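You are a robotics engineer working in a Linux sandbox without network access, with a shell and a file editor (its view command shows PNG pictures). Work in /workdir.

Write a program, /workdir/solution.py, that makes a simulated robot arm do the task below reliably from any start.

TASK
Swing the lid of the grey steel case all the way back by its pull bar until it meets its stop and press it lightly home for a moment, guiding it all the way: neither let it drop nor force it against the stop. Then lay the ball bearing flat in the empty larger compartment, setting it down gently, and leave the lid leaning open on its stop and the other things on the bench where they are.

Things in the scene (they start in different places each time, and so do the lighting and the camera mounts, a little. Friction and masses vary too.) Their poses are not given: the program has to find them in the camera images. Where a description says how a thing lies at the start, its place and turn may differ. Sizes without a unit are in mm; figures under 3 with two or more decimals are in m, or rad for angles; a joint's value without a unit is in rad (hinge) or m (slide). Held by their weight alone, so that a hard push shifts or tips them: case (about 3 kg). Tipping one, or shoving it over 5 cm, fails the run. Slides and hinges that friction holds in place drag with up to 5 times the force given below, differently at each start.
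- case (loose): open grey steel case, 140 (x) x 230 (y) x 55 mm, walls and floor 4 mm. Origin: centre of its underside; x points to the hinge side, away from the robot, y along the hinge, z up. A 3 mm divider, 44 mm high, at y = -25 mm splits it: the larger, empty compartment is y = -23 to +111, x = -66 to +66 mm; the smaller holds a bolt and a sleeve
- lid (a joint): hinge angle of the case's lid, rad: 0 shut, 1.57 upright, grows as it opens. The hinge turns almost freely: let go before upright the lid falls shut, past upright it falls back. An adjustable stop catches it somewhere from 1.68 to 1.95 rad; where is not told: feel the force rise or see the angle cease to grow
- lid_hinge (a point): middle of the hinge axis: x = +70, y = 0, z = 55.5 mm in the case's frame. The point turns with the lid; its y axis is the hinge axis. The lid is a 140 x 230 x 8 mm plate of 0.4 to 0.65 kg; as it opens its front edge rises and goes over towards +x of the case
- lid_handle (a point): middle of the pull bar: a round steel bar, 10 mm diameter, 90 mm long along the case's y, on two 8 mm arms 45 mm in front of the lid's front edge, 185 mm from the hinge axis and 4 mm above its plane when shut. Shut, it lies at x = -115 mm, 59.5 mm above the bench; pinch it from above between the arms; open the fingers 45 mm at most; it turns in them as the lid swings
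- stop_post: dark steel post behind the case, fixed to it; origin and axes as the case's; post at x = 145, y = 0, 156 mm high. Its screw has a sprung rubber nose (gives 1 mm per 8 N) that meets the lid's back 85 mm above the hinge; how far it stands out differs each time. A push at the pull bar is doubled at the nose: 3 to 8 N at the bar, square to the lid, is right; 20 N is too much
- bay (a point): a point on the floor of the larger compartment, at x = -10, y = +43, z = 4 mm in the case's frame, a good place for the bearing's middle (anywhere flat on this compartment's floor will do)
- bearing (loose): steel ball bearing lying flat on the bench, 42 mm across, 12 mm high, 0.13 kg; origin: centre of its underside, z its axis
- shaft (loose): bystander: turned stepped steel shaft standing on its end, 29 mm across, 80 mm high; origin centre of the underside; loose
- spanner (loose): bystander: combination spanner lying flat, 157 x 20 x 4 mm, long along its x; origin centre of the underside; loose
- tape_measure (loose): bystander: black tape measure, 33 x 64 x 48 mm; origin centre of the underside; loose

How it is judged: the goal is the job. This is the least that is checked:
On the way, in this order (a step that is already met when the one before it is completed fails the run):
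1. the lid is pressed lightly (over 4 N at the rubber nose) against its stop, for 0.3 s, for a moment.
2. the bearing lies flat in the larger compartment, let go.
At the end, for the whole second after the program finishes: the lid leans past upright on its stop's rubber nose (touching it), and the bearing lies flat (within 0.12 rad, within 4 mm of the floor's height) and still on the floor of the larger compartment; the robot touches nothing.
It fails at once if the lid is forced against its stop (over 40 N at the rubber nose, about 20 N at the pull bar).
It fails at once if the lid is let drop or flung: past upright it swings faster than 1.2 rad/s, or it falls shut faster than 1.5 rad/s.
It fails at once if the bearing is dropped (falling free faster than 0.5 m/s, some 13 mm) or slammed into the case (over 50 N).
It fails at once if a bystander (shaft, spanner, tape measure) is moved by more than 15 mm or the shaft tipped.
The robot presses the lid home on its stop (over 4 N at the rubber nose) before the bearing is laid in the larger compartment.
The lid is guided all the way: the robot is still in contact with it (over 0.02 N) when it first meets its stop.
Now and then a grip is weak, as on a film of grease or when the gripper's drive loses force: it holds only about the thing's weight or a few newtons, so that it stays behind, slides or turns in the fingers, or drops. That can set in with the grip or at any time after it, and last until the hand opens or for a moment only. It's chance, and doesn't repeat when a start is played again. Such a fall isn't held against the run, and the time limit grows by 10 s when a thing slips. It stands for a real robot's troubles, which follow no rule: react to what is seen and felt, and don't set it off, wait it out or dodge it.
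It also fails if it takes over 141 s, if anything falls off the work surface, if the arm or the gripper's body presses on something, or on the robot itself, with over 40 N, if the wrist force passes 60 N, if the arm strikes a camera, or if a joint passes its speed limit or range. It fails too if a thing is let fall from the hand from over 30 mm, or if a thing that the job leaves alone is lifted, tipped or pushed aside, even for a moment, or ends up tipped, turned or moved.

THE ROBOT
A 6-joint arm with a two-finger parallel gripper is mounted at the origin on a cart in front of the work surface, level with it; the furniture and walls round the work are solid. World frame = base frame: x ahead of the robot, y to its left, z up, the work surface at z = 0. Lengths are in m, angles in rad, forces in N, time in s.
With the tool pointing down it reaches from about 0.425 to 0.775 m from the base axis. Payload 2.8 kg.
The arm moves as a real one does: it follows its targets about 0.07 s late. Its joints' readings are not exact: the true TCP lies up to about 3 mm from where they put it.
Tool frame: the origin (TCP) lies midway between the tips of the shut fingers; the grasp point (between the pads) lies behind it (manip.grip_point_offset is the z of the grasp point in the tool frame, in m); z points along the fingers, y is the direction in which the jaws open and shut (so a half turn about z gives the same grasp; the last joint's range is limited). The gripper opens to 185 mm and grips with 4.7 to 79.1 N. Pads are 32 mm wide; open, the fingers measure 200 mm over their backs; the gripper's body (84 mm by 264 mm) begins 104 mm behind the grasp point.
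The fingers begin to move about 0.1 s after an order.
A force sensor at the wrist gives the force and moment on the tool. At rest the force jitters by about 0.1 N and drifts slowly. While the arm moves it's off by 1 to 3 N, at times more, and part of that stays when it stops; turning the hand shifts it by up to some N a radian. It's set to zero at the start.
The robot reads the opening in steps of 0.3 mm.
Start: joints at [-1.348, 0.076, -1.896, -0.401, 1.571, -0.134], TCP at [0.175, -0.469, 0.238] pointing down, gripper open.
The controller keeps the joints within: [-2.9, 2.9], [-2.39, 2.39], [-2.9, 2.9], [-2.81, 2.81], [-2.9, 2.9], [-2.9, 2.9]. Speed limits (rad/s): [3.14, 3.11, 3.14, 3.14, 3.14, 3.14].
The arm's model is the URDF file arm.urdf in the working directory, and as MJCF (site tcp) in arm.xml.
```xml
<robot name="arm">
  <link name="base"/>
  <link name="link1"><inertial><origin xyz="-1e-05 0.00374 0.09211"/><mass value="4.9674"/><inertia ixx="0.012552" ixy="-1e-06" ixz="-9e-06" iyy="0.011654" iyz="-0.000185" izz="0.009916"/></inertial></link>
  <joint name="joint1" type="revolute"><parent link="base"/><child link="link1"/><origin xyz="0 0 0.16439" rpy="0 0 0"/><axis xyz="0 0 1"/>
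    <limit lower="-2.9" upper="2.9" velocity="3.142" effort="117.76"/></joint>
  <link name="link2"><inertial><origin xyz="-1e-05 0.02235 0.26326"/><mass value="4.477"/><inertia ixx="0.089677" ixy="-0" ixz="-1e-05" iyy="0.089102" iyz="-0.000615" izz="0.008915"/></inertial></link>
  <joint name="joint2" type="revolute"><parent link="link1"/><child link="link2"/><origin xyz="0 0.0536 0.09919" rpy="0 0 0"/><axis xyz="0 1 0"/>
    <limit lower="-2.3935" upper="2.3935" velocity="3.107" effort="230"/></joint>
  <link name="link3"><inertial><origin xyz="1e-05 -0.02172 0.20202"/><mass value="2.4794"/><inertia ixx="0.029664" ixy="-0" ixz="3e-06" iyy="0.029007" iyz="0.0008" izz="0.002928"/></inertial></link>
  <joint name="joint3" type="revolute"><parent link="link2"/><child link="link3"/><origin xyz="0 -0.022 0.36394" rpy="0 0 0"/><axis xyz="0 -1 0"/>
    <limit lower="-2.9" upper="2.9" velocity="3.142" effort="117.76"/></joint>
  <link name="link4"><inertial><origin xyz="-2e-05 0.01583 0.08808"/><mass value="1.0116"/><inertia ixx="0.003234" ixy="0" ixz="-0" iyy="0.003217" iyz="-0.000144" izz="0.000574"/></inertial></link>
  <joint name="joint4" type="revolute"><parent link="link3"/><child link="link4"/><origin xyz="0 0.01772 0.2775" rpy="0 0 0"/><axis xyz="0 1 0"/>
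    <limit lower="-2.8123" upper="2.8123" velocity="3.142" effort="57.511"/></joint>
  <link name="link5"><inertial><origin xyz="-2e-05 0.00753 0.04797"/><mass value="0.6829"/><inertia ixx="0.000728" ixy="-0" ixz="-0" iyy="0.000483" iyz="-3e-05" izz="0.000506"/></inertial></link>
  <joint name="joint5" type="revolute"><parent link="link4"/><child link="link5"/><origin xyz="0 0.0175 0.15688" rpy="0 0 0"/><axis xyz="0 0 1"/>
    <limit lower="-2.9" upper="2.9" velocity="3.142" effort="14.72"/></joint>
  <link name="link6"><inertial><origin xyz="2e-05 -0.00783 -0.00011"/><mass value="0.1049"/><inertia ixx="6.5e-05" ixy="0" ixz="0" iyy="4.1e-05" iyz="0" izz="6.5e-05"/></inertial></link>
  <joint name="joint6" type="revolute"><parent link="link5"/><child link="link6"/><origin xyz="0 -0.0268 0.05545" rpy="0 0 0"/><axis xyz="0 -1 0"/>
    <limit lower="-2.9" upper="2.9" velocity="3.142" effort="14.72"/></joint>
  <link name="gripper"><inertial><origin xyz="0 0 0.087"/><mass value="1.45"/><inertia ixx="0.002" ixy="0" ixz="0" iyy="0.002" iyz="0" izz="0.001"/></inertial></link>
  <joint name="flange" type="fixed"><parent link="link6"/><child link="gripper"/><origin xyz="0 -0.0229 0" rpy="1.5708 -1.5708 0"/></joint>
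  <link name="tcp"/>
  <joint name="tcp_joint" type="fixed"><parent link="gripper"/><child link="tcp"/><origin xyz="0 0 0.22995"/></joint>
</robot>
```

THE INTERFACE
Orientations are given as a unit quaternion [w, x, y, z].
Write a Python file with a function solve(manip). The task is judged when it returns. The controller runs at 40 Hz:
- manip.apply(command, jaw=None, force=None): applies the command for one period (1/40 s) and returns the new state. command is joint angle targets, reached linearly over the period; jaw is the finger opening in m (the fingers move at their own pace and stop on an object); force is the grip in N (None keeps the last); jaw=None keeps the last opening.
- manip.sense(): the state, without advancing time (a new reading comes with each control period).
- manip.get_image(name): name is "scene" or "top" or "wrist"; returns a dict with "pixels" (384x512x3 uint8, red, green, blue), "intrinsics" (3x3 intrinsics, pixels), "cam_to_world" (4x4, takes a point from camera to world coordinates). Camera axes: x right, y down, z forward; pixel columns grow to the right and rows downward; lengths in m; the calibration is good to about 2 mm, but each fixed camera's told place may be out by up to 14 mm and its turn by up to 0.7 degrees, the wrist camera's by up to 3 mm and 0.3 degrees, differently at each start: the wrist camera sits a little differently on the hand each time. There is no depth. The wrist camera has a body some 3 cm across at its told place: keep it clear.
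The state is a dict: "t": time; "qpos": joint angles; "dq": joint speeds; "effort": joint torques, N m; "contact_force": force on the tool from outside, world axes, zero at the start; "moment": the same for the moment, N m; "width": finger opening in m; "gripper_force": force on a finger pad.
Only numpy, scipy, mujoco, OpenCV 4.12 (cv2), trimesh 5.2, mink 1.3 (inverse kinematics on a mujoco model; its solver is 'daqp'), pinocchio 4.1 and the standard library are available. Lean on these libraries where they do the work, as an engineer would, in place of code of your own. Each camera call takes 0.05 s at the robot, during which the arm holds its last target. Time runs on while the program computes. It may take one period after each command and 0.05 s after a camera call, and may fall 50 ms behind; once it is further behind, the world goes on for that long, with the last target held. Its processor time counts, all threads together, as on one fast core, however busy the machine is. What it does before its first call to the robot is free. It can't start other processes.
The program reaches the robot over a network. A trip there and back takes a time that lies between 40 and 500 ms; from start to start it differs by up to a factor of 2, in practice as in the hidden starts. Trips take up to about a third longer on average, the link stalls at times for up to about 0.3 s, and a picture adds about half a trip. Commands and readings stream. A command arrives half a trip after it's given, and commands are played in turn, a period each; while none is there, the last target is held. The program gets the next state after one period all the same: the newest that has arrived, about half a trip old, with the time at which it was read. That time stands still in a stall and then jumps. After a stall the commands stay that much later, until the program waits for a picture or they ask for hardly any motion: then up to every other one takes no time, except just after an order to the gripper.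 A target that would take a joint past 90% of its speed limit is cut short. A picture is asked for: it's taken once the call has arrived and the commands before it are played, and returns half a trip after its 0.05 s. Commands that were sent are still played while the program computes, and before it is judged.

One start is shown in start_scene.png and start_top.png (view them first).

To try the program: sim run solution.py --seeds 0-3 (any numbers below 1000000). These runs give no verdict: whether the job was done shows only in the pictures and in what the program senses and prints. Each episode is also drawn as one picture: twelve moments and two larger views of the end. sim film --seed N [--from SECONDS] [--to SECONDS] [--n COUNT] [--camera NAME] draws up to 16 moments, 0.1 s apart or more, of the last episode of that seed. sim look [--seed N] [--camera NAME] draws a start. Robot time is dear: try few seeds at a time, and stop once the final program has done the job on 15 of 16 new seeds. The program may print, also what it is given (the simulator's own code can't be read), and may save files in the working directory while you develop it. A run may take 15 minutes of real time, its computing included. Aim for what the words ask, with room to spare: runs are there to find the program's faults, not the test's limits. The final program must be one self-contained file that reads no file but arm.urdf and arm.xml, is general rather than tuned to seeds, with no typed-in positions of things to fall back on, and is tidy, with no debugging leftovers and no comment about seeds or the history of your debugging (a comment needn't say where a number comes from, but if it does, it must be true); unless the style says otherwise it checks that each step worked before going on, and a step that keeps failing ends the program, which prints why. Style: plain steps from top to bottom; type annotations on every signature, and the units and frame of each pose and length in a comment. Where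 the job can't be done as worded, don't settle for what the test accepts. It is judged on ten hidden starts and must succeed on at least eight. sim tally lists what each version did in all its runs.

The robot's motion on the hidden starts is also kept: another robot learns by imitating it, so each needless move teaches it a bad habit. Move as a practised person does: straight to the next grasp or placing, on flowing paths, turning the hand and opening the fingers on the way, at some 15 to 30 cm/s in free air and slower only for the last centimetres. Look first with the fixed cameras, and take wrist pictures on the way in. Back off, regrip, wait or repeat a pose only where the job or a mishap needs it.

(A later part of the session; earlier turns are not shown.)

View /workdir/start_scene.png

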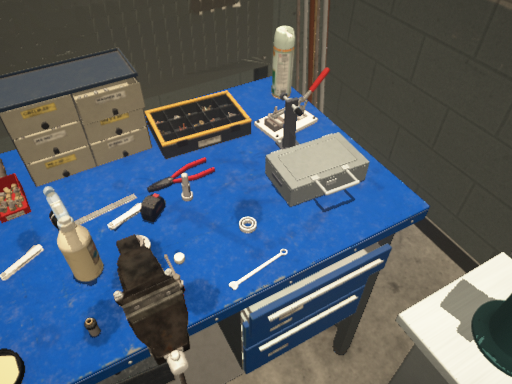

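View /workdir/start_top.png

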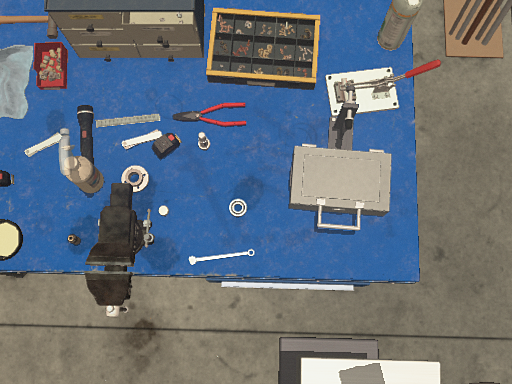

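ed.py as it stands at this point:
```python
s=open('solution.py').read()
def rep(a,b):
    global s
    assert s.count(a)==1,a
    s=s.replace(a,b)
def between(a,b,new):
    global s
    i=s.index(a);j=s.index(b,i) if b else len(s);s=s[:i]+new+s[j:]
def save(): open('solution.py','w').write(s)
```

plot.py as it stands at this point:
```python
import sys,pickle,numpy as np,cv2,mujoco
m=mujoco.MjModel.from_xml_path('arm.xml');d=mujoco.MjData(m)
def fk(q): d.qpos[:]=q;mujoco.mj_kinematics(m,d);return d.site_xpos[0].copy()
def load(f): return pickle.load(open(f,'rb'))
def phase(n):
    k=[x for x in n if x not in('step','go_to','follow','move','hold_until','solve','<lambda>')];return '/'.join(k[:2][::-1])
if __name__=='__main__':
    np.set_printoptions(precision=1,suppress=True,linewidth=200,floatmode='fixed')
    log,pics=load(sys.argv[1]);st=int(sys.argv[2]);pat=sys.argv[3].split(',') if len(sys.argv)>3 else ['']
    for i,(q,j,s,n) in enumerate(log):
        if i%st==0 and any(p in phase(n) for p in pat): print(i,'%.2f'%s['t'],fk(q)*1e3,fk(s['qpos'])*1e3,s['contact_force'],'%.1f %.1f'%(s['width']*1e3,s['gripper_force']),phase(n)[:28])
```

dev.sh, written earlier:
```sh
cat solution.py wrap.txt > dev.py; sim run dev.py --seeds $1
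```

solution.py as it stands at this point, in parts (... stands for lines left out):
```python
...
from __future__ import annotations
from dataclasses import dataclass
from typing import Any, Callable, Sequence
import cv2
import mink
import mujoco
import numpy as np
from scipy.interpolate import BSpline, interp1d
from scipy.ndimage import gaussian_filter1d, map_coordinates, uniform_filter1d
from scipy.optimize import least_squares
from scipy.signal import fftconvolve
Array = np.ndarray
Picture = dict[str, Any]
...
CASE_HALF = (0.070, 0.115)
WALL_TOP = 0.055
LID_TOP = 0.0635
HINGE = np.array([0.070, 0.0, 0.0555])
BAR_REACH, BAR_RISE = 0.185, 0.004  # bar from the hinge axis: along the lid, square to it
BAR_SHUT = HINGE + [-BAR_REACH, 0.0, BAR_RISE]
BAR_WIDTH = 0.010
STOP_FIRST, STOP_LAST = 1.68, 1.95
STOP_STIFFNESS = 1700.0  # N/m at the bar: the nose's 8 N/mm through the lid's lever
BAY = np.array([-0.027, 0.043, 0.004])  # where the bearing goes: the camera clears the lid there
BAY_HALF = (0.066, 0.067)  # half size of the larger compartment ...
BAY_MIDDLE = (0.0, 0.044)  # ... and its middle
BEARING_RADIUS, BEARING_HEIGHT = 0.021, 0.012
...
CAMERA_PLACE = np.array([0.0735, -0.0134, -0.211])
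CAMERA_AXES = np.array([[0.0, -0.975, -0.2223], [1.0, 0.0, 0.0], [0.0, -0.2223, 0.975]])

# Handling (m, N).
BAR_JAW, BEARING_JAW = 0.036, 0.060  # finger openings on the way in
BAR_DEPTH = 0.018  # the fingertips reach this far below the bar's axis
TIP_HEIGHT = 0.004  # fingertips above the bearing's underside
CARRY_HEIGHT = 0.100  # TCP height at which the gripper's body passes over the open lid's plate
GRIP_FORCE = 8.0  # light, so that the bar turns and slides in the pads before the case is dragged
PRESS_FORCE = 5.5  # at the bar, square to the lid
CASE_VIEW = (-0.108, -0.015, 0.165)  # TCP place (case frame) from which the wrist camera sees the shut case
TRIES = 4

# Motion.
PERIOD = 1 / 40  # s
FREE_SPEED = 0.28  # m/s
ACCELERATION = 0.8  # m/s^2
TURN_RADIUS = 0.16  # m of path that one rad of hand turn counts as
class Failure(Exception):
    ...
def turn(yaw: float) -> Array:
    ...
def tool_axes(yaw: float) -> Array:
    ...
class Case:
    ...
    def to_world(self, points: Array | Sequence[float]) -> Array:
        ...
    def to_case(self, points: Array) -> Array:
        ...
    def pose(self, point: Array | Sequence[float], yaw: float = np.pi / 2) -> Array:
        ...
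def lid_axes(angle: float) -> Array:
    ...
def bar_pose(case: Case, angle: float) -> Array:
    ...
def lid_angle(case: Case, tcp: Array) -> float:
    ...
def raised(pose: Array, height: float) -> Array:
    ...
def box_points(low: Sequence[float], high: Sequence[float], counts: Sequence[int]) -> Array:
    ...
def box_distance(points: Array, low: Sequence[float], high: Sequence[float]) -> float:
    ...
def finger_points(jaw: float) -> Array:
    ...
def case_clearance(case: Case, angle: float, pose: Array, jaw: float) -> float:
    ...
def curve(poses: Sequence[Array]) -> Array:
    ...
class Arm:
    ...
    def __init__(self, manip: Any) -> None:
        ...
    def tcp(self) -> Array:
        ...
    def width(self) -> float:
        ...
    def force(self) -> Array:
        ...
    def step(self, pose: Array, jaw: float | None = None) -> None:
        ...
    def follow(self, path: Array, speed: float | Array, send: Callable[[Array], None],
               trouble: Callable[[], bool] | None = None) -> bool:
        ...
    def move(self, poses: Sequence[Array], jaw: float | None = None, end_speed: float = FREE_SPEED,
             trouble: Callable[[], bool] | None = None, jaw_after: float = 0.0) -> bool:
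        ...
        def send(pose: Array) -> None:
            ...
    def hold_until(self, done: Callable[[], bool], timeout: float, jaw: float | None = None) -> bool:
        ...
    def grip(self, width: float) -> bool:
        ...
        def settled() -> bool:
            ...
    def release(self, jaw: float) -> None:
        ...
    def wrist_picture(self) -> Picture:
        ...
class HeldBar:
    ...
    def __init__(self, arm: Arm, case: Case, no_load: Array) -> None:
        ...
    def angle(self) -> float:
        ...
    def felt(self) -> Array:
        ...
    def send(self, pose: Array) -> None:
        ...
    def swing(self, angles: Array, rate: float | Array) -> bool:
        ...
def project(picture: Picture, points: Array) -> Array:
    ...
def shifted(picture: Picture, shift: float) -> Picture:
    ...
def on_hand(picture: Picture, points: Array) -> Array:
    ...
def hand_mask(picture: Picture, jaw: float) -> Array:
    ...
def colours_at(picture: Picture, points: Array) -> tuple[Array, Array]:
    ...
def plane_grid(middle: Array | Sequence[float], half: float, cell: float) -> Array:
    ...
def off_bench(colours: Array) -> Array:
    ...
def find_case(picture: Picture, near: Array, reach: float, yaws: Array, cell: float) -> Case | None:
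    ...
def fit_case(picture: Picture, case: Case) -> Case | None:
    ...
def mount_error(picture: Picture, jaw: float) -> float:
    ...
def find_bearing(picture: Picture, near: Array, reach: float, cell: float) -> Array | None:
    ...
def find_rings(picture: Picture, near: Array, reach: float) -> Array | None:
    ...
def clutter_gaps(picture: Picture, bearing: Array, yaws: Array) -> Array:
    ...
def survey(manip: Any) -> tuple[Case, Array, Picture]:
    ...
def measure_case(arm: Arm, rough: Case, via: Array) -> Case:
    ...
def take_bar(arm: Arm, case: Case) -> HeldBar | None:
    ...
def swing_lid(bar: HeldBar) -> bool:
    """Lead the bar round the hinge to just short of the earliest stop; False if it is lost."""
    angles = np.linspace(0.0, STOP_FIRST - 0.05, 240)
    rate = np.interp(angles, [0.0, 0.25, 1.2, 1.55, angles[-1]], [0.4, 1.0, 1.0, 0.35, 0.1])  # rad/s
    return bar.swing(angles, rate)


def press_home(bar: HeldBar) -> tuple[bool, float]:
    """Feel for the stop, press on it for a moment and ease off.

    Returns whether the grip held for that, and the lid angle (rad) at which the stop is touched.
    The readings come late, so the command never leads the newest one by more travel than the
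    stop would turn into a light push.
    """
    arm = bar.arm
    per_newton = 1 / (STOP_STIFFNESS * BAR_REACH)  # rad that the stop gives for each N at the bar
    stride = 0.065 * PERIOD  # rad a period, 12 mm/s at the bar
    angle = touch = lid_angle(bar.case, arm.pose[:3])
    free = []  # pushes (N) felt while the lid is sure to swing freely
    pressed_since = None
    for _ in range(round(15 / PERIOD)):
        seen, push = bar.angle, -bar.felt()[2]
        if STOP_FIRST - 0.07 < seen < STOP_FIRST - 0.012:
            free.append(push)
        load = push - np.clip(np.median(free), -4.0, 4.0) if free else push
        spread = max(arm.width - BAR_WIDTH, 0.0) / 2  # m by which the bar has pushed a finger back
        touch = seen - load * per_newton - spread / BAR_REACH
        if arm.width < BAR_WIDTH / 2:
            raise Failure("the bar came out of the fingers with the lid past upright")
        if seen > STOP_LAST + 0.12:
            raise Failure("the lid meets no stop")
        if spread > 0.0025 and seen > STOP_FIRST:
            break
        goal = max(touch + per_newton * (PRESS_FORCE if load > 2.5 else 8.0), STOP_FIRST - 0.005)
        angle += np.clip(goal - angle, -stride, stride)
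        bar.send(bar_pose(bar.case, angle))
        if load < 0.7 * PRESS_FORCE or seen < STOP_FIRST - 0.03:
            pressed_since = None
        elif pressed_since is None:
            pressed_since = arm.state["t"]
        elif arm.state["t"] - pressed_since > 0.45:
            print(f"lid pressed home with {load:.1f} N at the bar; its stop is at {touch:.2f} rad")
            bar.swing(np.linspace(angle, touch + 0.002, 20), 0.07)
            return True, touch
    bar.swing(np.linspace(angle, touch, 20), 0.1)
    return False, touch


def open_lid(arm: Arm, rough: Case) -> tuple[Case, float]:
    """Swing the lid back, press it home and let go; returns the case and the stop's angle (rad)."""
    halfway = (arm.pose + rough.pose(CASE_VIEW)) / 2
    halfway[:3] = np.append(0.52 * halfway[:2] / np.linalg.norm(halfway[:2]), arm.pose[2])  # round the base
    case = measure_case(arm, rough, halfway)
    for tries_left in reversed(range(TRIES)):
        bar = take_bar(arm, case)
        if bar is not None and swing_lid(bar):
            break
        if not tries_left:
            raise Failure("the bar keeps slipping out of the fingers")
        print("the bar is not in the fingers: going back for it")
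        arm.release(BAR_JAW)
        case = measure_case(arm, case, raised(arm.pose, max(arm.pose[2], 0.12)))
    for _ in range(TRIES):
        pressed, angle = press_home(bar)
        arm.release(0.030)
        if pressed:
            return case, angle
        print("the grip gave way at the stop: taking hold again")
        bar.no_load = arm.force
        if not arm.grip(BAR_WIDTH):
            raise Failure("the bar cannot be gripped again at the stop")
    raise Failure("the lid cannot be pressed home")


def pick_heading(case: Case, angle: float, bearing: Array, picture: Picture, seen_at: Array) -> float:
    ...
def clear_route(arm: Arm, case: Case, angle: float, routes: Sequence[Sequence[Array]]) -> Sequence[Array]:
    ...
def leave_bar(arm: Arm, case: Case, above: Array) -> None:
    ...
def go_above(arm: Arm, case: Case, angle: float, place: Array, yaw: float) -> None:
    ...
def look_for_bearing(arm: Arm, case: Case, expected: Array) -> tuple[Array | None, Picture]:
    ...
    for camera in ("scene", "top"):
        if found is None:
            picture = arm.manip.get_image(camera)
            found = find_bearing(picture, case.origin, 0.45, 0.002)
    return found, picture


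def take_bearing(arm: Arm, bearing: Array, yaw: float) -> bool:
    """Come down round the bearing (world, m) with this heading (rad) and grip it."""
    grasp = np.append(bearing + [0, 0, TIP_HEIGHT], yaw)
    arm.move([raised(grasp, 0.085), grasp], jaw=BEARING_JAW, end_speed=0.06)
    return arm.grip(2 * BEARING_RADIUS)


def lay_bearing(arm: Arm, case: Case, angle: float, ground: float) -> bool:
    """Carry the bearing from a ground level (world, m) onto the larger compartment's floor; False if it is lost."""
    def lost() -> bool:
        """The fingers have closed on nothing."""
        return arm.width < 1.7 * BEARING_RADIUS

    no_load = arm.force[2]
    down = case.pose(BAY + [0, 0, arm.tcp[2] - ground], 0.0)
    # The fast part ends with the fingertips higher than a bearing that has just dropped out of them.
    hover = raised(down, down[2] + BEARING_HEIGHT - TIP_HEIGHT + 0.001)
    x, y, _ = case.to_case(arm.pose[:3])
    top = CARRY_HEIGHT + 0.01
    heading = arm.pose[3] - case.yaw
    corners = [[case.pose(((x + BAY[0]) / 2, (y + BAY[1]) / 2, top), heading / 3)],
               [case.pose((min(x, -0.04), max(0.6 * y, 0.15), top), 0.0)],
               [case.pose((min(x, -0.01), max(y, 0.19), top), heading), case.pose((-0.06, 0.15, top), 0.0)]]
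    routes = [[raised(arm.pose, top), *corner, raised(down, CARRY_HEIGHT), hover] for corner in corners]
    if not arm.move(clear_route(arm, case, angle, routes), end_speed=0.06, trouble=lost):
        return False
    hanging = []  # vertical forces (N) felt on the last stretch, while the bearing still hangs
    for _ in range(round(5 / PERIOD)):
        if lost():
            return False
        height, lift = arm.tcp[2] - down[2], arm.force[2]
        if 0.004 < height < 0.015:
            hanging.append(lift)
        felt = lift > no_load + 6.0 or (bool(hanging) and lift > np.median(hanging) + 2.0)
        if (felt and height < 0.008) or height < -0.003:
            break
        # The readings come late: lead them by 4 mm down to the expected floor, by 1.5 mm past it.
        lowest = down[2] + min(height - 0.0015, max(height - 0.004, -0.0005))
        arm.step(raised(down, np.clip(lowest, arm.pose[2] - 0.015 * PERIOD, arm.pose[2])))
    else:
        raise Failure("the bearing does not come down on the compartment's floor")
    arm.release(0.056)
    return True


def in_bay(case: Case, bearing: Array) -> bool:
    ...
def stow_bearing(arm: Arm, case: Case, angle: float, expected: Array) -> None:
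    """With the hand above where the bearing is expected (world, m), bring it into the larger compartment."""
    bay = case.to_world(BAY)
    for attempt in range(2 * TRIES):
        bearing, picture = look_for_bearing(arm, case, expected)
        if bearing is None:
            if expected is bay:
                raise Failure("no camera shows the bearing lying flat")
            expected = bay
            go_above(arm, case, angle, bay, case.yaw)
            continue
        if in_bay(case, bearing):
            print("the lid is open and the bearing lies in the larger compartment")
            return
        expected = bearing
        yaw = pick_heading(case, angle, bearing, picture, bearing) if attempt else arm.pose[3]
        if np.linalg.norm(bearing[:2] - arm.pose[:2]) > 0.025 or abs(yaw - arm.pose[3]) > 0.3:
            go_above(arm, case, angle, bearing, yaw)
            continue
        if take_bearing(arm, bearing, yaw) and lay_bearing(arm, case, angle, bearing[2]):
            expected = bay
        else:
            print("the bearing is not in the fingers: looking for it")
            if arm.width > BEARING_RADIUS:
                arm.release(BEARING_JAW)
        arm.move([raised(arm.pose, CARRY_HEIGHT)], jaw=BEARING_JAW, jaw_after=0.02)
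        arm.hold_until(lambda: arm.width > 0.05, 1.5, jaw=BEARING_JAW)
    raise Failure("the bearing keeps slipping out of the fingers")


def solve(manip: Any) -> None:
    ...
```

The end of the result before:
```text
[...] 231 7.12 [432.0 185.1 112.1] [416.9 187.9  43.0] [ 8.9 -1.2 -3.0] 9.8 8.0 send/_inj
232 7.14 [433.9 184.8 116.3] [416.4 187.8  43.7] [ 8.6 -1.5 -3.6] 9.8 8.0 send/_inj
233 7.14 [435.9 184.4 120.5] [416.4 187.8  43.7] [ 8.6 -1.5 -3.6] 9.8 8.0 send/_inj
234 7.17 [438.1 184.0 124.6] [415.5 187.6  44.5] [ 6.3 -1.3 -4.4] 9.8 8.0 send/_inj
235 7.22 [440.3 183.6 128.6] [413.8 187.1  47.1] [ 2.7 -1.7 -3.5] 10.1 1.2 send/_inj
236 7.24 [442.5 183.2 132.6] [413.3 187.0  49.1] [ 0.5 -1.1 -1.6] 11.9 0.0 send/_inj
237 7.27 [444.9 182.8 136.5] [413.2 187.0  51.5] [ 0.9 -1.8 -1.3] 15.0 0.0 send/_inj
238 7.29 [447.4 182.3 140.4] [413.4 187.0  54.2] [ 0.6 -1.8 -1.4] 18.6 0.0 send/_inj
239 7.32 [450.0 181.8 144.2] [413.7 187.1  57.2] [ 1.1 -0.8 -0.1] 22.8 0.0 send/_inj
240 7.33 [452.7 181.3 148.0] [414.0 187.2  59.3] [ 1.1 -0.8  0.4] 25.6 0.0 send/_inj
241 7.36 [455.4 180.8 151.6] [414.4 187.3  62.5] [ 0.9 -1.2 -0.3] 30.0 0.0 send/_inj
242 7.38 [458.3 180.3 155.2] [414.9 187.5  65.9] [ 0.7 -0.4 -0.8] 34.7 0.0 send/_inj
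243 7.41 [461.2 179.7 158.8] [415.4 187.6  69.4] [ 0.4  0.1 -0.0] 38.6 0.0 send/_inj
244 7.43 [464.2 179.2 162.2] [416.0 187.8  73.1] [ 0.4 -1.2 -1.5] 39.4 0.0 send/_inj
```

```bash
cd /workdir; python - <<'E'
from ed import *
between("    rate = np.interp(angles","    return bar.swing",'''    # In rad/s. A brisk start would make the arm's heavy joints lag and drag the case.
    speeding_up = np.sqrt(0.05 ** 2 + 2 * 1.0 * angles)
    slowing_down = np.sqrt(0.08 ** 2 + 2 * 1.3 * (angles[-1] - angles))
    rate = np.minimum(np.minimum(speeding_up, slowing_down), 1.05)
''')
rep("PRESS_FORCE = 5.5","PRESS_FORCE = 5.0")
rep("load > 2.5 else 8.0","load > 2.0 else 9.0")
rep("np.clip(goal - angle, -stride, stride)","np.clip(0.25 * (goal - angle), -stride, stride)")
save()
E
cat > ov.py <<'E'
import sys,pickle,numpy as np,cv2,solution as S
from plot import phase
T=[]
for f in sys.argv[1:]:
    log,pics=pickle.load(open(f,'rb'));r=S.find_case(pics[0][2],np.array([.55,.1]),.3,np.arange(-.7,.71,.05),.005)
    p=pics[1][2];w=pics[1][3]['width'];p['hidden']=S.hand_mask(p,w);e=S.mount_error(p,w);p=S.shifted(p,e)
    c=S.fit_case(p,S.find_case(p,r.origin,.05,r.yaw+np.arange(-.12,.13,.04),.003))
    l=S.shifted(pics[-1][2],e);g=S.plane_grid([0,0,.055],.135,.0006);v,_=S.colours_at(l,c.to_world(g));v=np.ascontiguousarray(v[::-1,::-1,::-1].astype('u1'))
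    cv2.rectangle(v,(int(225-115/.6),int(225-70/.6)),(int(225+115/.6),int(225+70/.6)),(0,0,255));cv2.putText(v,f[-12:],(5,20),0,.6,(0,255,255));T.append(v[40:400])
    F={}
    for q,j,s,n in log:
        k=[x for x in('swing_lid','press_home','lay_bearing','take_bearing','leave_bar','take_bar') if x in n]
        if k: F.setdefault(k[0],[]).append(s['contact_force'])
    print(f,'mount %.1f'%(e*1e3),len(pics),{k:(round(float(np.linalg.norm(np.array(v)-v[0],axis=1).max()),1),len(v)) for k,v in F.items()})
while len(T)%4:T.append(T[0]*0)
cv2.imwrite('m.png',np.vstack([np.hstack(T[i:i+4]) for i in range(0,len(T),4)]))
E
mkdir -p old; mv data/r* old/; sh dev.sh 20-27 | grep -v drawn; python ov.py data/r*
```

View /workdir/m.png

```text
seed 20: ran (24.7 s, 0.06 s of it while the program computed)
  peaks (forces smoothed over 0.04 s; joint_speed as a share of its limit): {'wrist_N': 9.8, 'joint_speed': 0.37}
  printed:
    lid pressed home with 6.3 N at the bar; its stop is at 1.77 rad
    the lid is open and the bearing lies in the larger compartment
    data/r17898_1954.pkl
seed 21: ran (22.22 s)
  peaks (forces smoothed over 0.04 s; joint_speed as a share of its limit): {'wrist_N': 14.12, 'joint_speed': 0.55}
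  printed:
    lid pressed home with 4.1 N at the bar; its stop is at 1.71 rad
    the lid is open and the bearing lies in the larger compartment
    data/r17899_1956.pkl
seed 22: ran (26.41 s)
  peaks (forces smoothed over 0.04 s; joint_speed as a share of its limit): {'wrist_N': 14.95, 'joint_speed': 0.42}
  printed:
    lid pressed home with 6.8 N at the bar; its stop is at 1.84 rad
    the lid is open and the bearing lies in the larger compartment
    data/r17908_1959.pkl
seed 23: ran (26.01 s)
  peaks (forces smoothed over 0.04 s; joint_speed as a share of its limit): {'wrist_N': 10.74, 'joint_speed': 0.37}
  printed:
    lid pressed home with 7.6 N at the bar; its stop is at 1.81 rad
    the lid is open and the bearing lies in the larger compartment
    data/r17901_1960.pkl
seed 24: ran (28.31 s)
  peaks (forces smoothed over 0.04 s; joint_speed as a share of its limit): {'wrist_N': 18.95, 'joint_speed': 0.4}
  printed:
    lid pressed home with 8.5 N at the bar; its stop is at 1.81 rad
    the lid is open and the bearing lies in the larger compartment
    data/r17998_1993.pkl
seed 25: ran (24.52 s)
  peaks (forces smoothed over 0.04 s; joint_speed as a share of its limit): {'wrist_N': 10.37, 'joint_speed': 0.54}
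  printed:
    lid pressed home with 4.9 N at the bar; its stop is at 1.68 rad
    the lid is open and the bearing lies in the larger compartment
    data/r17991_1996.pkl
seed 26: ran (25.87 s)
  peaks (forces smoothed over 0.04 s; joint_speed as a share of its limit): {'wrist_N': 16.03, 'joint_speed': 0.34}
  printed:
    lid pressed home with 8.0 N at the bar; its stop is at 1.86 rad
    the lid is open and the bearing lies in the larger compartment
    data/r17996_1999.pkl
seed 27: ran (26.18 s)
  peaks (forces smoothed over 0.04 s; joint_speed as a share of its limit): {'wrist_N': 11.94, 'joint_speed': 0.46}
  printed:
    lid pressed home with 7.8 N at the bar; its stop is at 1.89 rad
    the lid is open and the bearing lies in the larger compartment
    data/r17999_2017.pkl
8 run
data/r17898_1954.pkl mount -0.4 4 {'take_bar': (2.9, 65), 'swing_lid': (9.9, 102), 'press_home': (12.5, 151), 'leave_bar': (4.4, 82), 'take_bearing': (2.8, 63), 'lay_bearing': (9.8, 188)}
data/r17899_1956.pkl mount -0.7 4 {'take_bar': (8.0, 62), 'swing_lid': (11.4, 102), 'press_home': (13.9, 102), 'leave_bar': (3.3, 66), 'take_bearing': (3.1, 60), 'lay_bearing': (14.1, 179)}
data/r17901_1960.pkl mount -0.7 4 {'take_bar': (7.6, 63), 'swing_lid': (14.5, 102), 'press_home': (12.9, 205), 'leave_bar': (3.7, 93), 'take_bearing': (2.9, 62), 'lay_bearing': (10.1, 195)}
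data/r17908_1959.pkl mount -0.5 4 {'take_bar': (21.1, 72), 'swing_lid': (17.4, 102), 'press_home': (4.6, 250), 'leave_bar': (5.1, 78), 'take_bearing': (2.6, 63), 'lay_bearing': (15.7, 173)}
data/r17991_1996.pkl mount 1.9 4 {'take_bar': (11.4, 68), 'swing_lid': (8.6, 102), 'press_home': (9.0, 92), 'leave_bar': (6.3, 68), 'take_bearing': (2.2, 67), 'lay_bearing': (10.2, 221)}
data/r17996_1999.pkl mount 0.5 4 {'take_bar': (7.9, 62), 'swing_lid': (14.6, 102), 'press_home': (18.4, 201), 'leave_bar': (5.0, 87), 'take_bearing': (2.8, 62), 'lay_bearing': (7.3, 189)}
data/r17998_1993.pkl mount 2.2 4 {'take_bar': (3.4, 70), 'swing_lid': (11.9, 102), 'press_home': (19.2, 210), 'leave_bar': (3.6, 78), 'take_bearing': (2.9, 68), 'lay_bearing': (8.5, 225)}
data/r17999_2017.pkl mount -2.4 4 {'take_bar': (14.5, 63), 'swing_lid': (16.9, 102), 'press_home': (10.6, 244), 'leave_bar': (3.8, 70), 'take_bearing': (3.9, 66), 'lay_bearing': (8.1, 184)}
```

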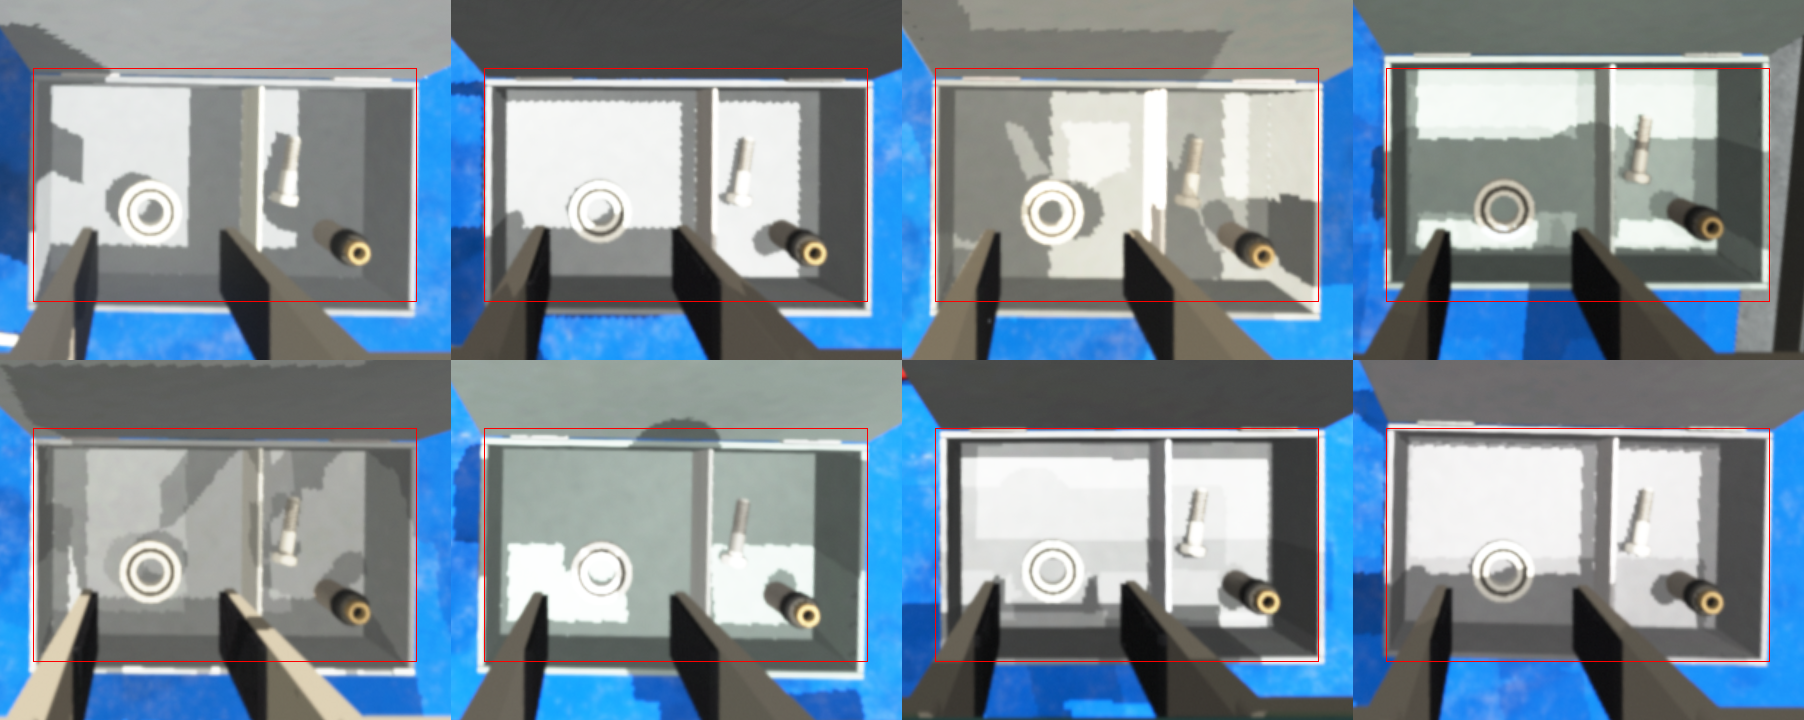

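```bash
cd /workdir; cat > t5.py <<'E'
import sys,pickle,numpy as np,solution as S
from plot import fk
np.set_printoptions(precision=1,suppress=True,linewidth=200,floatmode='fixed',sign=' ')
f=sys.argv[1]
log,pics=pickle.load(open(f,'rb'));r=S.find_case(pics[0][2],np.array([.55,.1]),.3,np.arange(-.7,.71,.05),.005)
p=pics[1][2];w=pics[1][3]['width'];p['hidden']=S.hand_mask(p,w);e=S.mount_error(p,w);p=S.shifted(p,e)
c=S.fit_case(p,S.find_case(p,r.origin,.05,r.yaw+np.arange(-.12,.13,.04),.003));F0=pics[1][3]['contact_force'];print(f,c)
for i,(q,j,s,n) in enumerate(log):
    if ('swing_lid' in n and i%3==0) or ('press_home' in n and i%8==0) or ('grip' in n and 'take_bar' in n and s['width']<.03):
        P=fk(s['qpos']);a=S.lid_angle(c,P);loc=(c.to_case(P)+[0,0,S.BAR_DEPTH]-S.HINGE)
        F=(s['contact_force']-F0)@S.turn(c.yaw)
        print('%.2f a=%.3f dr=%.1f y=%.1f'%(s['t'],a,(np.hypot(loc[0],loc[2])-.185)*1e3,loc[1]*1e3),'Fcase',F,'Flid',F@S.lid_axes(a),'%.1f %.1f'%(s['width']*1e3,s['gripper_force']))
E
python t5.py data/r17901_1960.pkl;python t5.py data/r17908_1959.pkl
```

```text
data/r17901_1960.pkl Case(origin=array([ 0.6,  0.1,  0.0]), yaw=np.float64(-0.23390440052297337))
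5.59 a=-0.002 dr=-0.9 y=-0.0 Fcase [-0.2 -0.2 -0.4] Flid [-0.2 -0.2 -0.4] 28.5 0.0
5.61 a=-0.002 dr=-0.8 y=-0.0 Fcase [-0.3 -0.2 -0.6] Flid [-0.3 -0.2 -0.6] 25.6 0.0
5.63 a=-0.003 dr=-0.6 y=-0.0 Fcase [-0.3  0.2 -0.3] Flid [-0.3  0.2 -0.3] 21.5 0.0
5.66 a=-0.003 dr=-0.5 y=-0.0 Fcase [-0.4 -0.2 -0.4] Flid [-0.4 -0.2 -0.4] 17.1 0.0
5.68 a=-0.003 dr=-0.4 y=-0.0 Fcase [-0.5  0.2 -0.3] Flid [-0.5  0.2 -0.3] 12.7 0.0
5.71 a=-0.004 dr=-0.0 y=0.0 Fcase [-5.9 -0.9  4.8] Flid [-5.9 -0.9  4.8] 9.8 7.5
5.75 a=-0.004 dr=-0.0 y=0.0 Fcase [ 1.0 -0.0 -1.4] Flid [ 1.0 -0.0 -1.4] 9.8 8.0
5.84 a=-0.003 dr=-0.0 y=0.0 Fcase [ 0.1 -0.4 -2.9] Flid [ 0.1 -0.4 -2.9] 9.8 8.0
5.91 a=-0.002 dr=-0.0 y=0.0 Fcase [ 1.3  0.1 -2.8] Flid [ 1.3  0.1 -2.8] 9.8 8.0
5.98 a=-0.001 dr=-0.0 y=0.0 Fcase [ 1.1  0.1 -2.7] Flid [ 1.1  0.1 -2.7] 9.8 8.0
6.06 a=-0.001 dr=-0.0 y=0.0 Fcase [ 1.0  0.1 -2.9] Flid [ 1.0  0.1 -2.9] 9.8 8.0
6.12 a=0.000 dr=-0.1 y=0.1 Fcase [-0.5 -0.7 -2.8] Flid [-0.5 -0.7 -2.8] 9.8 8.0
6.21 a=0.005 dr=-0.1 y=0.1 Fcase [-2.0 -1.3 -3.2] Flid [-2.0 -1.3 -3.2] 9.8 8.0
6.28 a=0.013 dr=0.1 y=-0.0 Fcase [ 6.5  1.4 -2.8] Flid [ 6.5  1.4 -2.7] 9.8 8.0
6.37 a=0.025 dr=1.5 y=-0.6 Fcase [ 5.8  0.3 -3.8] Flid [ 5.9  0.3 -3.7] 9.8 8.0
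6.44 a=0.045 dr=2.0 y=-0.7 Fcase [ 4.7  0.3 -3.3] Flid [ 4.9  0.3 -3.1] 9.8 8.0
6.49 a=0.062 dr=2.0 y=-0.6 Fcase [ 4.6 -1.5 -3.8] Flid [ 4.8 -1.5 -3.5] 9.8 8.0
6.58 a=0.099 dr=2.1 y=-0.5 Fcase [ 5.4 -2.4 -3.9] Flid [ 5.7 -2.4 -3.4] 9.8 8.0
6.67 a=0.139 dr=2.4 y=-0.2 Fcase [ 3.9 -1.4 -3.4] Flid [ 4.4 -1.4 -2.8] 9.8 8.0
6.74 a=0.181 dr=2.7 y=0.3 Fcase [ 6.0 -1.7 -4.1] Flid [ 6.6 -1.7 -3.0] 9.8 8.0
6.82 a=0.228 dr=2.9 y=0.6 Fcase [ 3.5 -2.4 -4.4] Flid [ 4.4 -2.4 -3.5] 9.8 8.0
6.88 a=0.269 dr=2.8 y=0.7 Fcase [ 3.5 -1.2 -4.8] Flid [ 4.7 -1.2 -3.7] 9.6 8.0
6.96 a=0.334 dr=2.7 y=0.8 Fcase [ 4.9 -2.3 -4.9] Flid [ 6.3 -2.3 -3.0] 9.6 8.0
7.04 a=0.406 dr=2.4 y=0.9 Fcase [ 4.5 -1.2 -6.4] Flid [ 6.7 -1.2 -4.1] 9.6 8.2
7.06 a=0.421 dr=2.4 y=0.9 Fcase [ 5.1 -1.0 -6.1] Flid [ 7.1 -1.0 -3.5] 9.6 8.2
7.06 a=0.421 dr=2.4 y=0.9 Fcase [ 5.1 -1.0 -6.1] Flid [ 7.1 -1.0 -3.5] 9.6 8.2
7.06 a=0.421 dr=2.4 y=0.9 Fcase [ 5.1 -1.0 -6.1] Flid [ 7.1 -1.0 -3.5] 9.6 8.2
7.33 a=0.695 dr=0.8 y=1.5 Fcase [ 4.6 -4.6 -1.4] Flid [ 4.4 -4.6  1.8] 9.1 8.2
7.41 a=0.705 dr=0.8 y=1.6 Fcase [ 3.3  2.1 -7.6] Flid [ 7.5  2.1 -3.6] 9.1 8.2
7.48 a=0.699 dr=1.0 y=1.2 Fcase [ 1.6  3.2 -5.8] Flid [ 5.0  3.2 -3.4] 9.1 8.3
7.56 a=0.724 dr=1.5 y=0.0 Fcase [  1.1   1.0 -11.2] Flid [ 8.3  1.0 -7.6] 9.1 8.4
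7.62 a=0.806 dr=1.3 y=0.2 Fcase [  8.5  -0.6 -10.9] Flid [13.8 -0.6 -1.4] 9.1 8.3
7.71 a=0.907 dr=1.4 y=0.6 Fcase [ 4.7  0.3 -9.9] Flid [10.7  0.3 -2.4] 9.1 8.5
7.79 a=0.994 dr=1.2 y=0.6 Fcase [  4.6   0.9 -11.5] Flid [12.1  0.9 -2.4] 9.1 8.7
7.86 a=1.060 dr=0.7 y=0.6 Fcase [  1.3  -0.6 -11.0] Flid [10.2 -0.6 -4.2] 9.1 8.6
7.93 a=1.138 dr=0.3 y=0.7 Fcase [ 1.3 -1.2 -8.1] Flid [ 7.9 -1.2 -2.2] 9.1 8.5
8.01 a=1.215 dr=-0.2 y=0.7 Fcase [  2.5  -0.2 -10.3] Flid [10.5 -0.2 -1.2] 9.1 8.7
8.09 a=1.295 dr=-0.6 y=0.8 Fcase [ 1.6 -0.8 -9.8] Flid [ 9.9 -0.8 -1.2] 9.3 8.6
8.16 a=1.354 dr=-0.8 y=0.9 Fcase [ 1.6 -1.8 -6.6] Flid [ 6.8 -1.8  0.2] 9.3 8.4
8.22 a=1.407 dr=-0.9 y=0.9 Fcase [ 0.3  0.6 -6.9] Flid [ 6.9  0.6 -0.9] 9.6 8.1
8.28 a=1.448 dr=-1.0 y=0.9 Fcase [-0.5 -1.6 -5.8] Flid [ 5.7 -1.6 -1.2] 9.6 8.0
8.48 a=1.555 dr=-1.3 y=1.0 Fcase [-0.5 -2.0 -4.9] Flid [ 4.9 -2.0 -0.5] 9.6 8.0
8.69 a=1.617 dr=-1.4 y=1.0 Fcase [-0.7  1.0 -5.3] Flid [ 5.4  1.0 -0.4] 9.8 8.0
8.89 a=1.631 dr=-1.5 y=1.0 Fcase [-0.9  3.0 -7.0] Flid [ 7.1  3.0 -0.4] 9.8 8.0
9.08 a=1.646 dr=-1.5 y=0.8 Fcase [-0.6  3.2 -6.6] Flid [ 6.6  3.2 -0.1] 9.8 8.0
9.29 a=1.661 dr=-1.5 y=0.4 Fcase [-1.1  3.3 -6.5] Flid [ 6.6  3.3 -0.5] 9.8 8.0
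9.48 a=1.673 dr=-1.5 y=0.3 Fcase [-1.0  3.4 -6.7] Flid [ 6.7  3.4 -0.3] 9.8 8.0
9.68 a=1.677 dr=-1.5 y=0.3 Fcase [-1.4  3.5 -6.5] Flid [ 6.6  3.5 -0.7] 9.8 8.0
9.89 a=1.691 dr=-1.6 y=0.3 Fcase [-1.2  3.5 -5.6] Flid [ 5.7  3.5 -0.5] 9.8 8.0
10.07 a=1.701 dr=-1.6 y=0.3 Fcase [-0.7  4.0 -5.4] Flid [ 5.4  4.0  0.1] 9.8 8.0
10.28 a=1.707 dr=-1.6 y=0.2 Fcase [-0.7  3.9 -4.8] Flid [ 4.9  3.9 -0.0] 9.8 8.0
10.47 a=1.720 dr=-1.7 y=0.2 Fcase [-0.6  4.5 -3.7] Flid [ 3.7  4.5 -0.0] 9.8 8.0
10.69 a=1.732 dr=-1.7 y=0.1 Fcase [-0.6  4.2 -2.6] Flid [ 2.7  4.2 -0.2] 9.8 8.0
10.89 a=1.740 dr=-1.7 y=0.1 Fcase [-0.3  4.2 -2.3] Flid [ 2.3  4.2  0.1] 9.8 8.0
11.09 a=1.752 dr=-1.8 y=0.1 Fcase [-0.3  4.2 -1.4] Flid [ 1.4  4.2  0.0] 9.8 8.0
11.27 a=1.762 dr=-1.9 y=0.1 Fcase [-0.1  4.6  0.1] Flid [-0.1  4.6 -0.1] 9.8 8.0
11.48 a=1.771 dr=-1.9 y=0.0 Fcase [ 0.2  4.6 -0.2] Flid [ 0.1  4.6  0.2] 9.8 8.0
11.68 a=1.783 dr=-2.1 y=-0.0 Fcase [ 0.5  4.5 -0.0] Flid [-0.1  4.5  0.5] 9.8 8.0
11.89 a=1.793 dr=-2.2 y=-0.1 Fcase [ 0.3  4.2 -0.0] Flid [-0.0  4.2  0.3] 9.8 8.0
12.08 a=1.802 dr=-2.3 y=-0.1 Fcase [-0.1  4.4  0.0] Flid [-0.0  4.4 -0.1] 9.8 8.0
12.28 a=1.815 dr=-2.4 y=-0.1 Fcase [-1.6  3.8  1.3] Flid [-0.9  3.8 -1.8] 9.8 8.0
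12.48 a=1.823 dr=-2.4 y=-0.1 Fcase [-4.0  3.0  2.4] Flid [-1.4  3.0 -4.4] 9.8 8.0
12.68 a=1.832 dr=-2.4 y=-0.1 Fcase [-6.1  1.9  3.7] Flid [-2.0  1.9 -6.8] 9.8 8.0
12.88 a=1.836 dr=-2.3 y=-0.1 Fcase [-6.9  1.2  4.8] Flid [-2.9  1.2 -7.9] 9.8 8.0
13.08 a=1.836 dr=-2.3 y=-0.1 Fcase [-6.8  1.3  4.8] Flid [-2.9  1.3 -7.8] 9.8 8.0
13.29 a=1.836 dr=-2.3 y=-0.1 Fcase [-6.9  1.2  4.8] Flid [-2.9  1.2 -7.9] 9.8 8.0
data/r17908_1959.pkl Case(origin=array([ 0.6,  0.0,  0.0]), yaw=np.float64(0.09326610490016927))
5.68 a=0.008 dr=-1.3 y=-0.5 Fcase [-0.3 -0.0  0.3] Flid [-0.3 -0.0  0.3] 29.5 0.0
5.72 a=0.008 dr=-1.2 y=-0.5 Fcase [-0.2 -0.2  0.2] Flid [-0.2 -0.2  0.2] 24.3 0.0
5.73 a=0.008 dr=-1.2 y=-0.5 Fcase [-0.1 -0.1  0.2] Flid [-0.1 -0.1  0.2] 21.5 0.0
5.78 a=0.007 dr=-1.1 y=-0.4 Fcase [-0.3 -0.1  0.3] Flid [-0.3 -0.1  0.3] 14.2 0.0
5.80 a=0.006 dr=-0.6 y=-0.4 Fcase [-18.7  -0.4   9.8] Flid [-18.8  -0.4   9.6] 10.1 7.8
5.82 a=0.007 dr=-0.9 y=-0.4 Fcase [ 6.4 -0.7 -0.6] Flid [ 6.4 -0.7 -0.6] 9.8 8.0
5.88 a=0.007 dr=-0.9 y=-0.4 Fcase [ 2.5 -1.8 -2.2] Flid [ 2.5 -1.8 -2.2] 9.8 8.0
5.97 a=0.007 dr=-0.8 y=-0.4 Fcase [ 2.2 -1.8 -1.9] Flid [ 2.2 -1.8 -1.9] 9.8 8.0
6.04 a=0.006 dr=-0.8 y=-0.4 Fcase [ 3.1 -1.9  0.4] Flid [ 3.1 -1.9  0.5] 9.8 8.0
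6.12 a=0.006 dr=-0.9 y=-0.4 Fcase [ 0.4 -1.5  4.4] Flid [ 0.4 -1.5  4.4] 9.8 8.0
6.19 a=0.006 dr=-0.9 y=-0.4 Fcase [-0.9 -1.3  6.7] Flid [-1.0 -1.3  6.7] 9.8 8.0
6.27 a=0.006 dr=-0.9 y=-0.4 Fcase [-1.7 -1.1  7.4] Flid [-1.7 -1.1  7.4] 9.8 8.0
6.33 a=0.006 dr=-0.9 y=-0.4 Fcase [-1.6 -1.3  7.5] Flid [-1.6 -1.3  7.5] 9.8 8.0
6.42 a=0.006 dr=-0.9 y=-0.4 Fcase [-1.4 -1.3  6.6] Flid [-1.4 -1.3  6.6] 9.8 8.0
6.48 a=0.007 dr=-0.2 y=-0.2 Fcase [ 5.4  0.2 -1.1] Flid [ 5.4  0.2 -1.0] 9.8 8.0
6.57 a=0.011 dr=2.3 y=0.5 Fcase [ 3.4 -0.6 -2.6] Flid [ 3.4 -0.6 -2.5] 9.8 8.0
6.64 a=0.028 dr=3.2 y=0.8 Fcase [ 2.1 -1.2 -2.5] Flid [ 2.2 -1.2 -2.4] 9.8 8.0
6.72 a=0.054 dr=3.2 y=0.8 Fcase [-1.6 -0.3 -2.2] Flid [-1.4 -0.3 -2.2] 9.8 8.0
6.78 a=0.081 dr=3.3 y=0.8 Fcase [-2.8 -1.4 -2.1] Flid [-2.6 -1.4 -2.3] 9.8 8.0
6.86 a=0.116 dr=3.3 y=0.8 Fcase [-3.0 -2.2 -2.8] Flid [-2.7 -2.2 -3.2] 9.8 8.0
6.93 a=0.155 dr=3.4 y=0.8 Fcase [-4.1 -1.6 -1.6] Flid [-3.8 -1.6 -2.2] 9.8 8.0
7.01 a=0.200 dr=3.4 y=0.9 Fcase [-5.0 -1.3 -1.5] Flid [-4.6 -1.3 -2.5] 9.8 8.0
7.09 a=0.258 dr=3.2 y=0.9 Fcase [-4.8 -1.1 -1.2] Flid [-4.3 -1.1 -2.3] 9.8 8.0
7.17 a=0.316 dr=2.7 y=0.9 Fcase [-6.0 -0.5 -0.4] Flid [-5.6 -0.5 -2.2] 9.8 8.0
7.25 a=0.389 dr=2.2 y=0.9 Fcase [-5.8 -0.4 -0.6] Flid [-5.1 -0.4 -2.8] 9.8 8.0
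7.33 a=0.460 dr=1.8 y=0.8 Fcase [-5.1  0.5  0.7] Flid [-4.9  0.5 -1.7] 9.8 8.0
7.38 a=0.511 dr=1.4 y=0.8 Fcase [-5.3  0.3  1.1] Flid [-5.2  0.3 -1.7] 9.8 8.0
7.47 a=0.618 dr=0.8 y=0.7 Fcase [-6.0 -0.5  1.5] Flid [-5.8 -0.5 -2.3] 9.8 8.0
7.54 a=0.690 dr=0.4 y=0.7 Fcase [-7.1  0.4  2.8] Flid [-7.3  0.4 -2.4] 9.8 8.0
7.62 a=0.776 dr=0.9 y=0.6 Fcase [-6.5  0.5  2.6] Flid [-6.5  0.5 -2.7] 9.8 8.0
7.70 a=0.871 dr=1.6 y=0.5 Fcase [-6.1  1.1  6.3] Flid [-8.8  1.1 -0.6] 9.8 8.0
7.77 a=0.943 dr=1.8 y=0.5 Fcase [-7.1  0.3  7.2] Flid [-10.0   0.3  -1.5] 9.8 8.0
7.85 a=1.032 dr=1.9 y=0.4 Fcase [-5.3  0.2  6.1] Flid [-8.0  0.2 -1.5] 9.8 8.0
7.92 a=1.103 dr=2.0 y=0.4 Fcase [-6.4  1.5 10.8] Flid [-12.6   1.5  -0.8] 9.8 8.0
8.00 a=1.193 dr=2.5 y=0.5 Fcase [-4.8  1.9  9.6] Flid [-10.7   1.9  -0.9] 9.8 8.0
8.07 a=1.262 dr=2.8 y=0.5 Fcase [-5.2  3.2  9.5] Flid [-10.6   3.2  -2.1] 9.8 8.0
8.12 a=1.318 dr=3.0 y=0.6 Fcase [-3.5  3.0 10.4] Flid [-11.0   3.0  -0.8] 9.8 8.0
8.21 a=1.390 dr=3.3 y=0.6 Fcase [-3.2  2.7 10.5] Flid [-10.9   2.7  -1.3] 9.8 8.0
8.29 a=1.452 dr=3.5 y=0.7 Fcase [-1.5  2.6  9.9] Flid [-10.0   2.6  -0.3] 9.8 8.0
8.55 a=1.586 dr=3.8 y=0.8 Fcase [-0.8  2.3  8.4] Flid [-8.4  2.3 -0.9] 9.8 8.0
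8.74 a=1.628 dr=4.0 y=0.9 Fcase [-0.4  2.8  8.1] Flid [-8.1  2.8 -0.9] 9.8 8.0
8.94 a=1.635 dr=4.0 y=0.9 Fcase [-0.1  2.6  6.6] Flid [-6.6  2.6 -0.5] 9.8 8.0
9.12 a=1.647 dr=4.0 y=0.9 Fcase [ 0.0  2.6  6.8] Flid [-6.8  2.6 -0.5] 9.8 8.0
9.32 a=1.659 dr=4.0 y=0.9 Fcase [ 0.2  2.6  6.0] Flid [-6.0  2.6 -0.4] 9.8 8.0
9.55 a=1.672 dr=4.1 y=0.9 Fcase [ 0.4  2.8  5.9] Flid [-5.9  2.8 -0.2] 9.8 8.0
9.75 a=1.676 dr=4.1 y=0.9 Fcase [-0.3  2.3  5.3] Flid [-5.2  2.3 -0.9] 9.8 8.0
9.95 a=1.687 dr=4.1 y=1.0 Fcase [ 0.2  2.5  4.8] Flid [-4.8  2.5 -0.4] 9.8 8.0
10.14 a=1.698 dr=4.2 y=1.0 Fcase [ 0.7  2.6  4.9] Flid [-4.9  2.6  0.1] 9.8 8.0
10.33 a=1.701 dr=4.2 y=0.9 Fcase [-0.1  2.2  5.4] Flid [-5.4  2.2 -0.8] 9.8 8.0
10.54 a=1.713 dr=4.2 y=1.0 Fcase [ 0.2  2.9  5.0] Flid [-5.0  2.9 -0.5] 9.8 8.0
10.73 a=1.724 dr=4.2 y=1.0 Fcase [ 0.6  3.0  5.3] Flid [-5.4  3.0 -0.3] 9.8 8.0
10.94 a=1.728 dr=4.2 y=1.0 Fcase [ 0.2  2.7  4.8] Flid [-4.8  2.7 -0.5] 9.8 8.0
11.14 a=1.740 dr=4.2 y=1.0 Fcase [ 0.9  3.5  5.4] Flid [-5.5  3.5 -0.1] 9.8 8.0
11.34 a=1.750 dr=4.2 y=1.0 Fcase [ 0.4  3.3  5.2] Flid [-5.2  3.3 -0.5] 9.8 8.0
11.54 a=1.754 dr=4.3 y=1.0 Fcase [ 0.7  3.1  4.6] Flid [-4.6  3.1 -0.2] 9.8 8.0
11.74 a=1.766 dr=4.3 y=1.0 Fcase [ 0.9  3.5  5.2] Flid [-5.3  3.5 -0.1] 9.8 8.0
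11.95 a=1.777 dr=4.3 y=1.0 Fcase [ 0.5  3.1  5.0] Flid [-5.0  3.1 -0.5] 9.8 8.0
12.14 a=1.782 dr=4.3 y=1.0 Fcase [ 0.6  3.3  5.0] Flid [-5.0  3.3 -0.5] 9.8 8.0
12.32 a=1.792 dr=4.3 y=1.0 Fcase [ 0.6  3.2  4.9] Flid [-4.9  3.2 -0.5] 9.8 8.0
12.54 a=1.803 dr=4.4 y=1.0 Fcase [ 0.4  3.6  5.2] Flid [-5.2  3.6 -0.8] 9.8 8.0
12.75 a=1.808 dr=4.4 y=1.1 Fcase [ 0.6  3.3  4.9] Flid [-4.9  3.3 -0.5] 9.8 8.0
12.94 a=1.819 dr=4.4 y=1.1 Fcase [ 0.8  3.7  4.8] Flid [-4.9  3.7 -0.4] 9.8 8.0
13.14 a=1.829 dr=4.4 y=1.1 Fcase [ 0.6  3.8  4.5] Flid [-4.5  3.8 -0.6] 9.8 8.0
13.34 a=1.835 dr=4.4 y=1.1 Fcase [ 0.7  4.6  5.1] Flid [-5.1  4.6 -0.7] 9.8 8.0
13.54 a=1.845 dr=4.4 y=1.1 Fcase [ 0.0  4.3  5.5] Flid [-5.3  4.3 -1.5] 9.8 8.0
13.74 a=1.855 dr=4.4 y=1.1 Fcase [-2.0  4.7  6.7] Flid [-5.9  4.7 -3.8] 9.8 8.0
13.94 a=1.860 dr=4.5 y=0.9 Fcase [-3.7  3.9  7.5] Flid [-6.1  3.9 -5.7] 9.8 8.0
14.15 a=1.866 dr=4.5 y=0.7 Fcase [-5.0  3.0  8.0] Flid [-6.2  3.0 -7.1] 9.8 8.0
14.34 a=1.866 dr=4.6 y=0.7 Fcase [-5.1  3.0  7.9] Flid [-6.1  3.0 -7.2] 9.8 8.0
14.53 a=1.866 dr=4.5 y=0.7 Fcase [-5.1  3.0  7.9] Flid [-6.1  3.0 -7.2] 9.8 8.0
```

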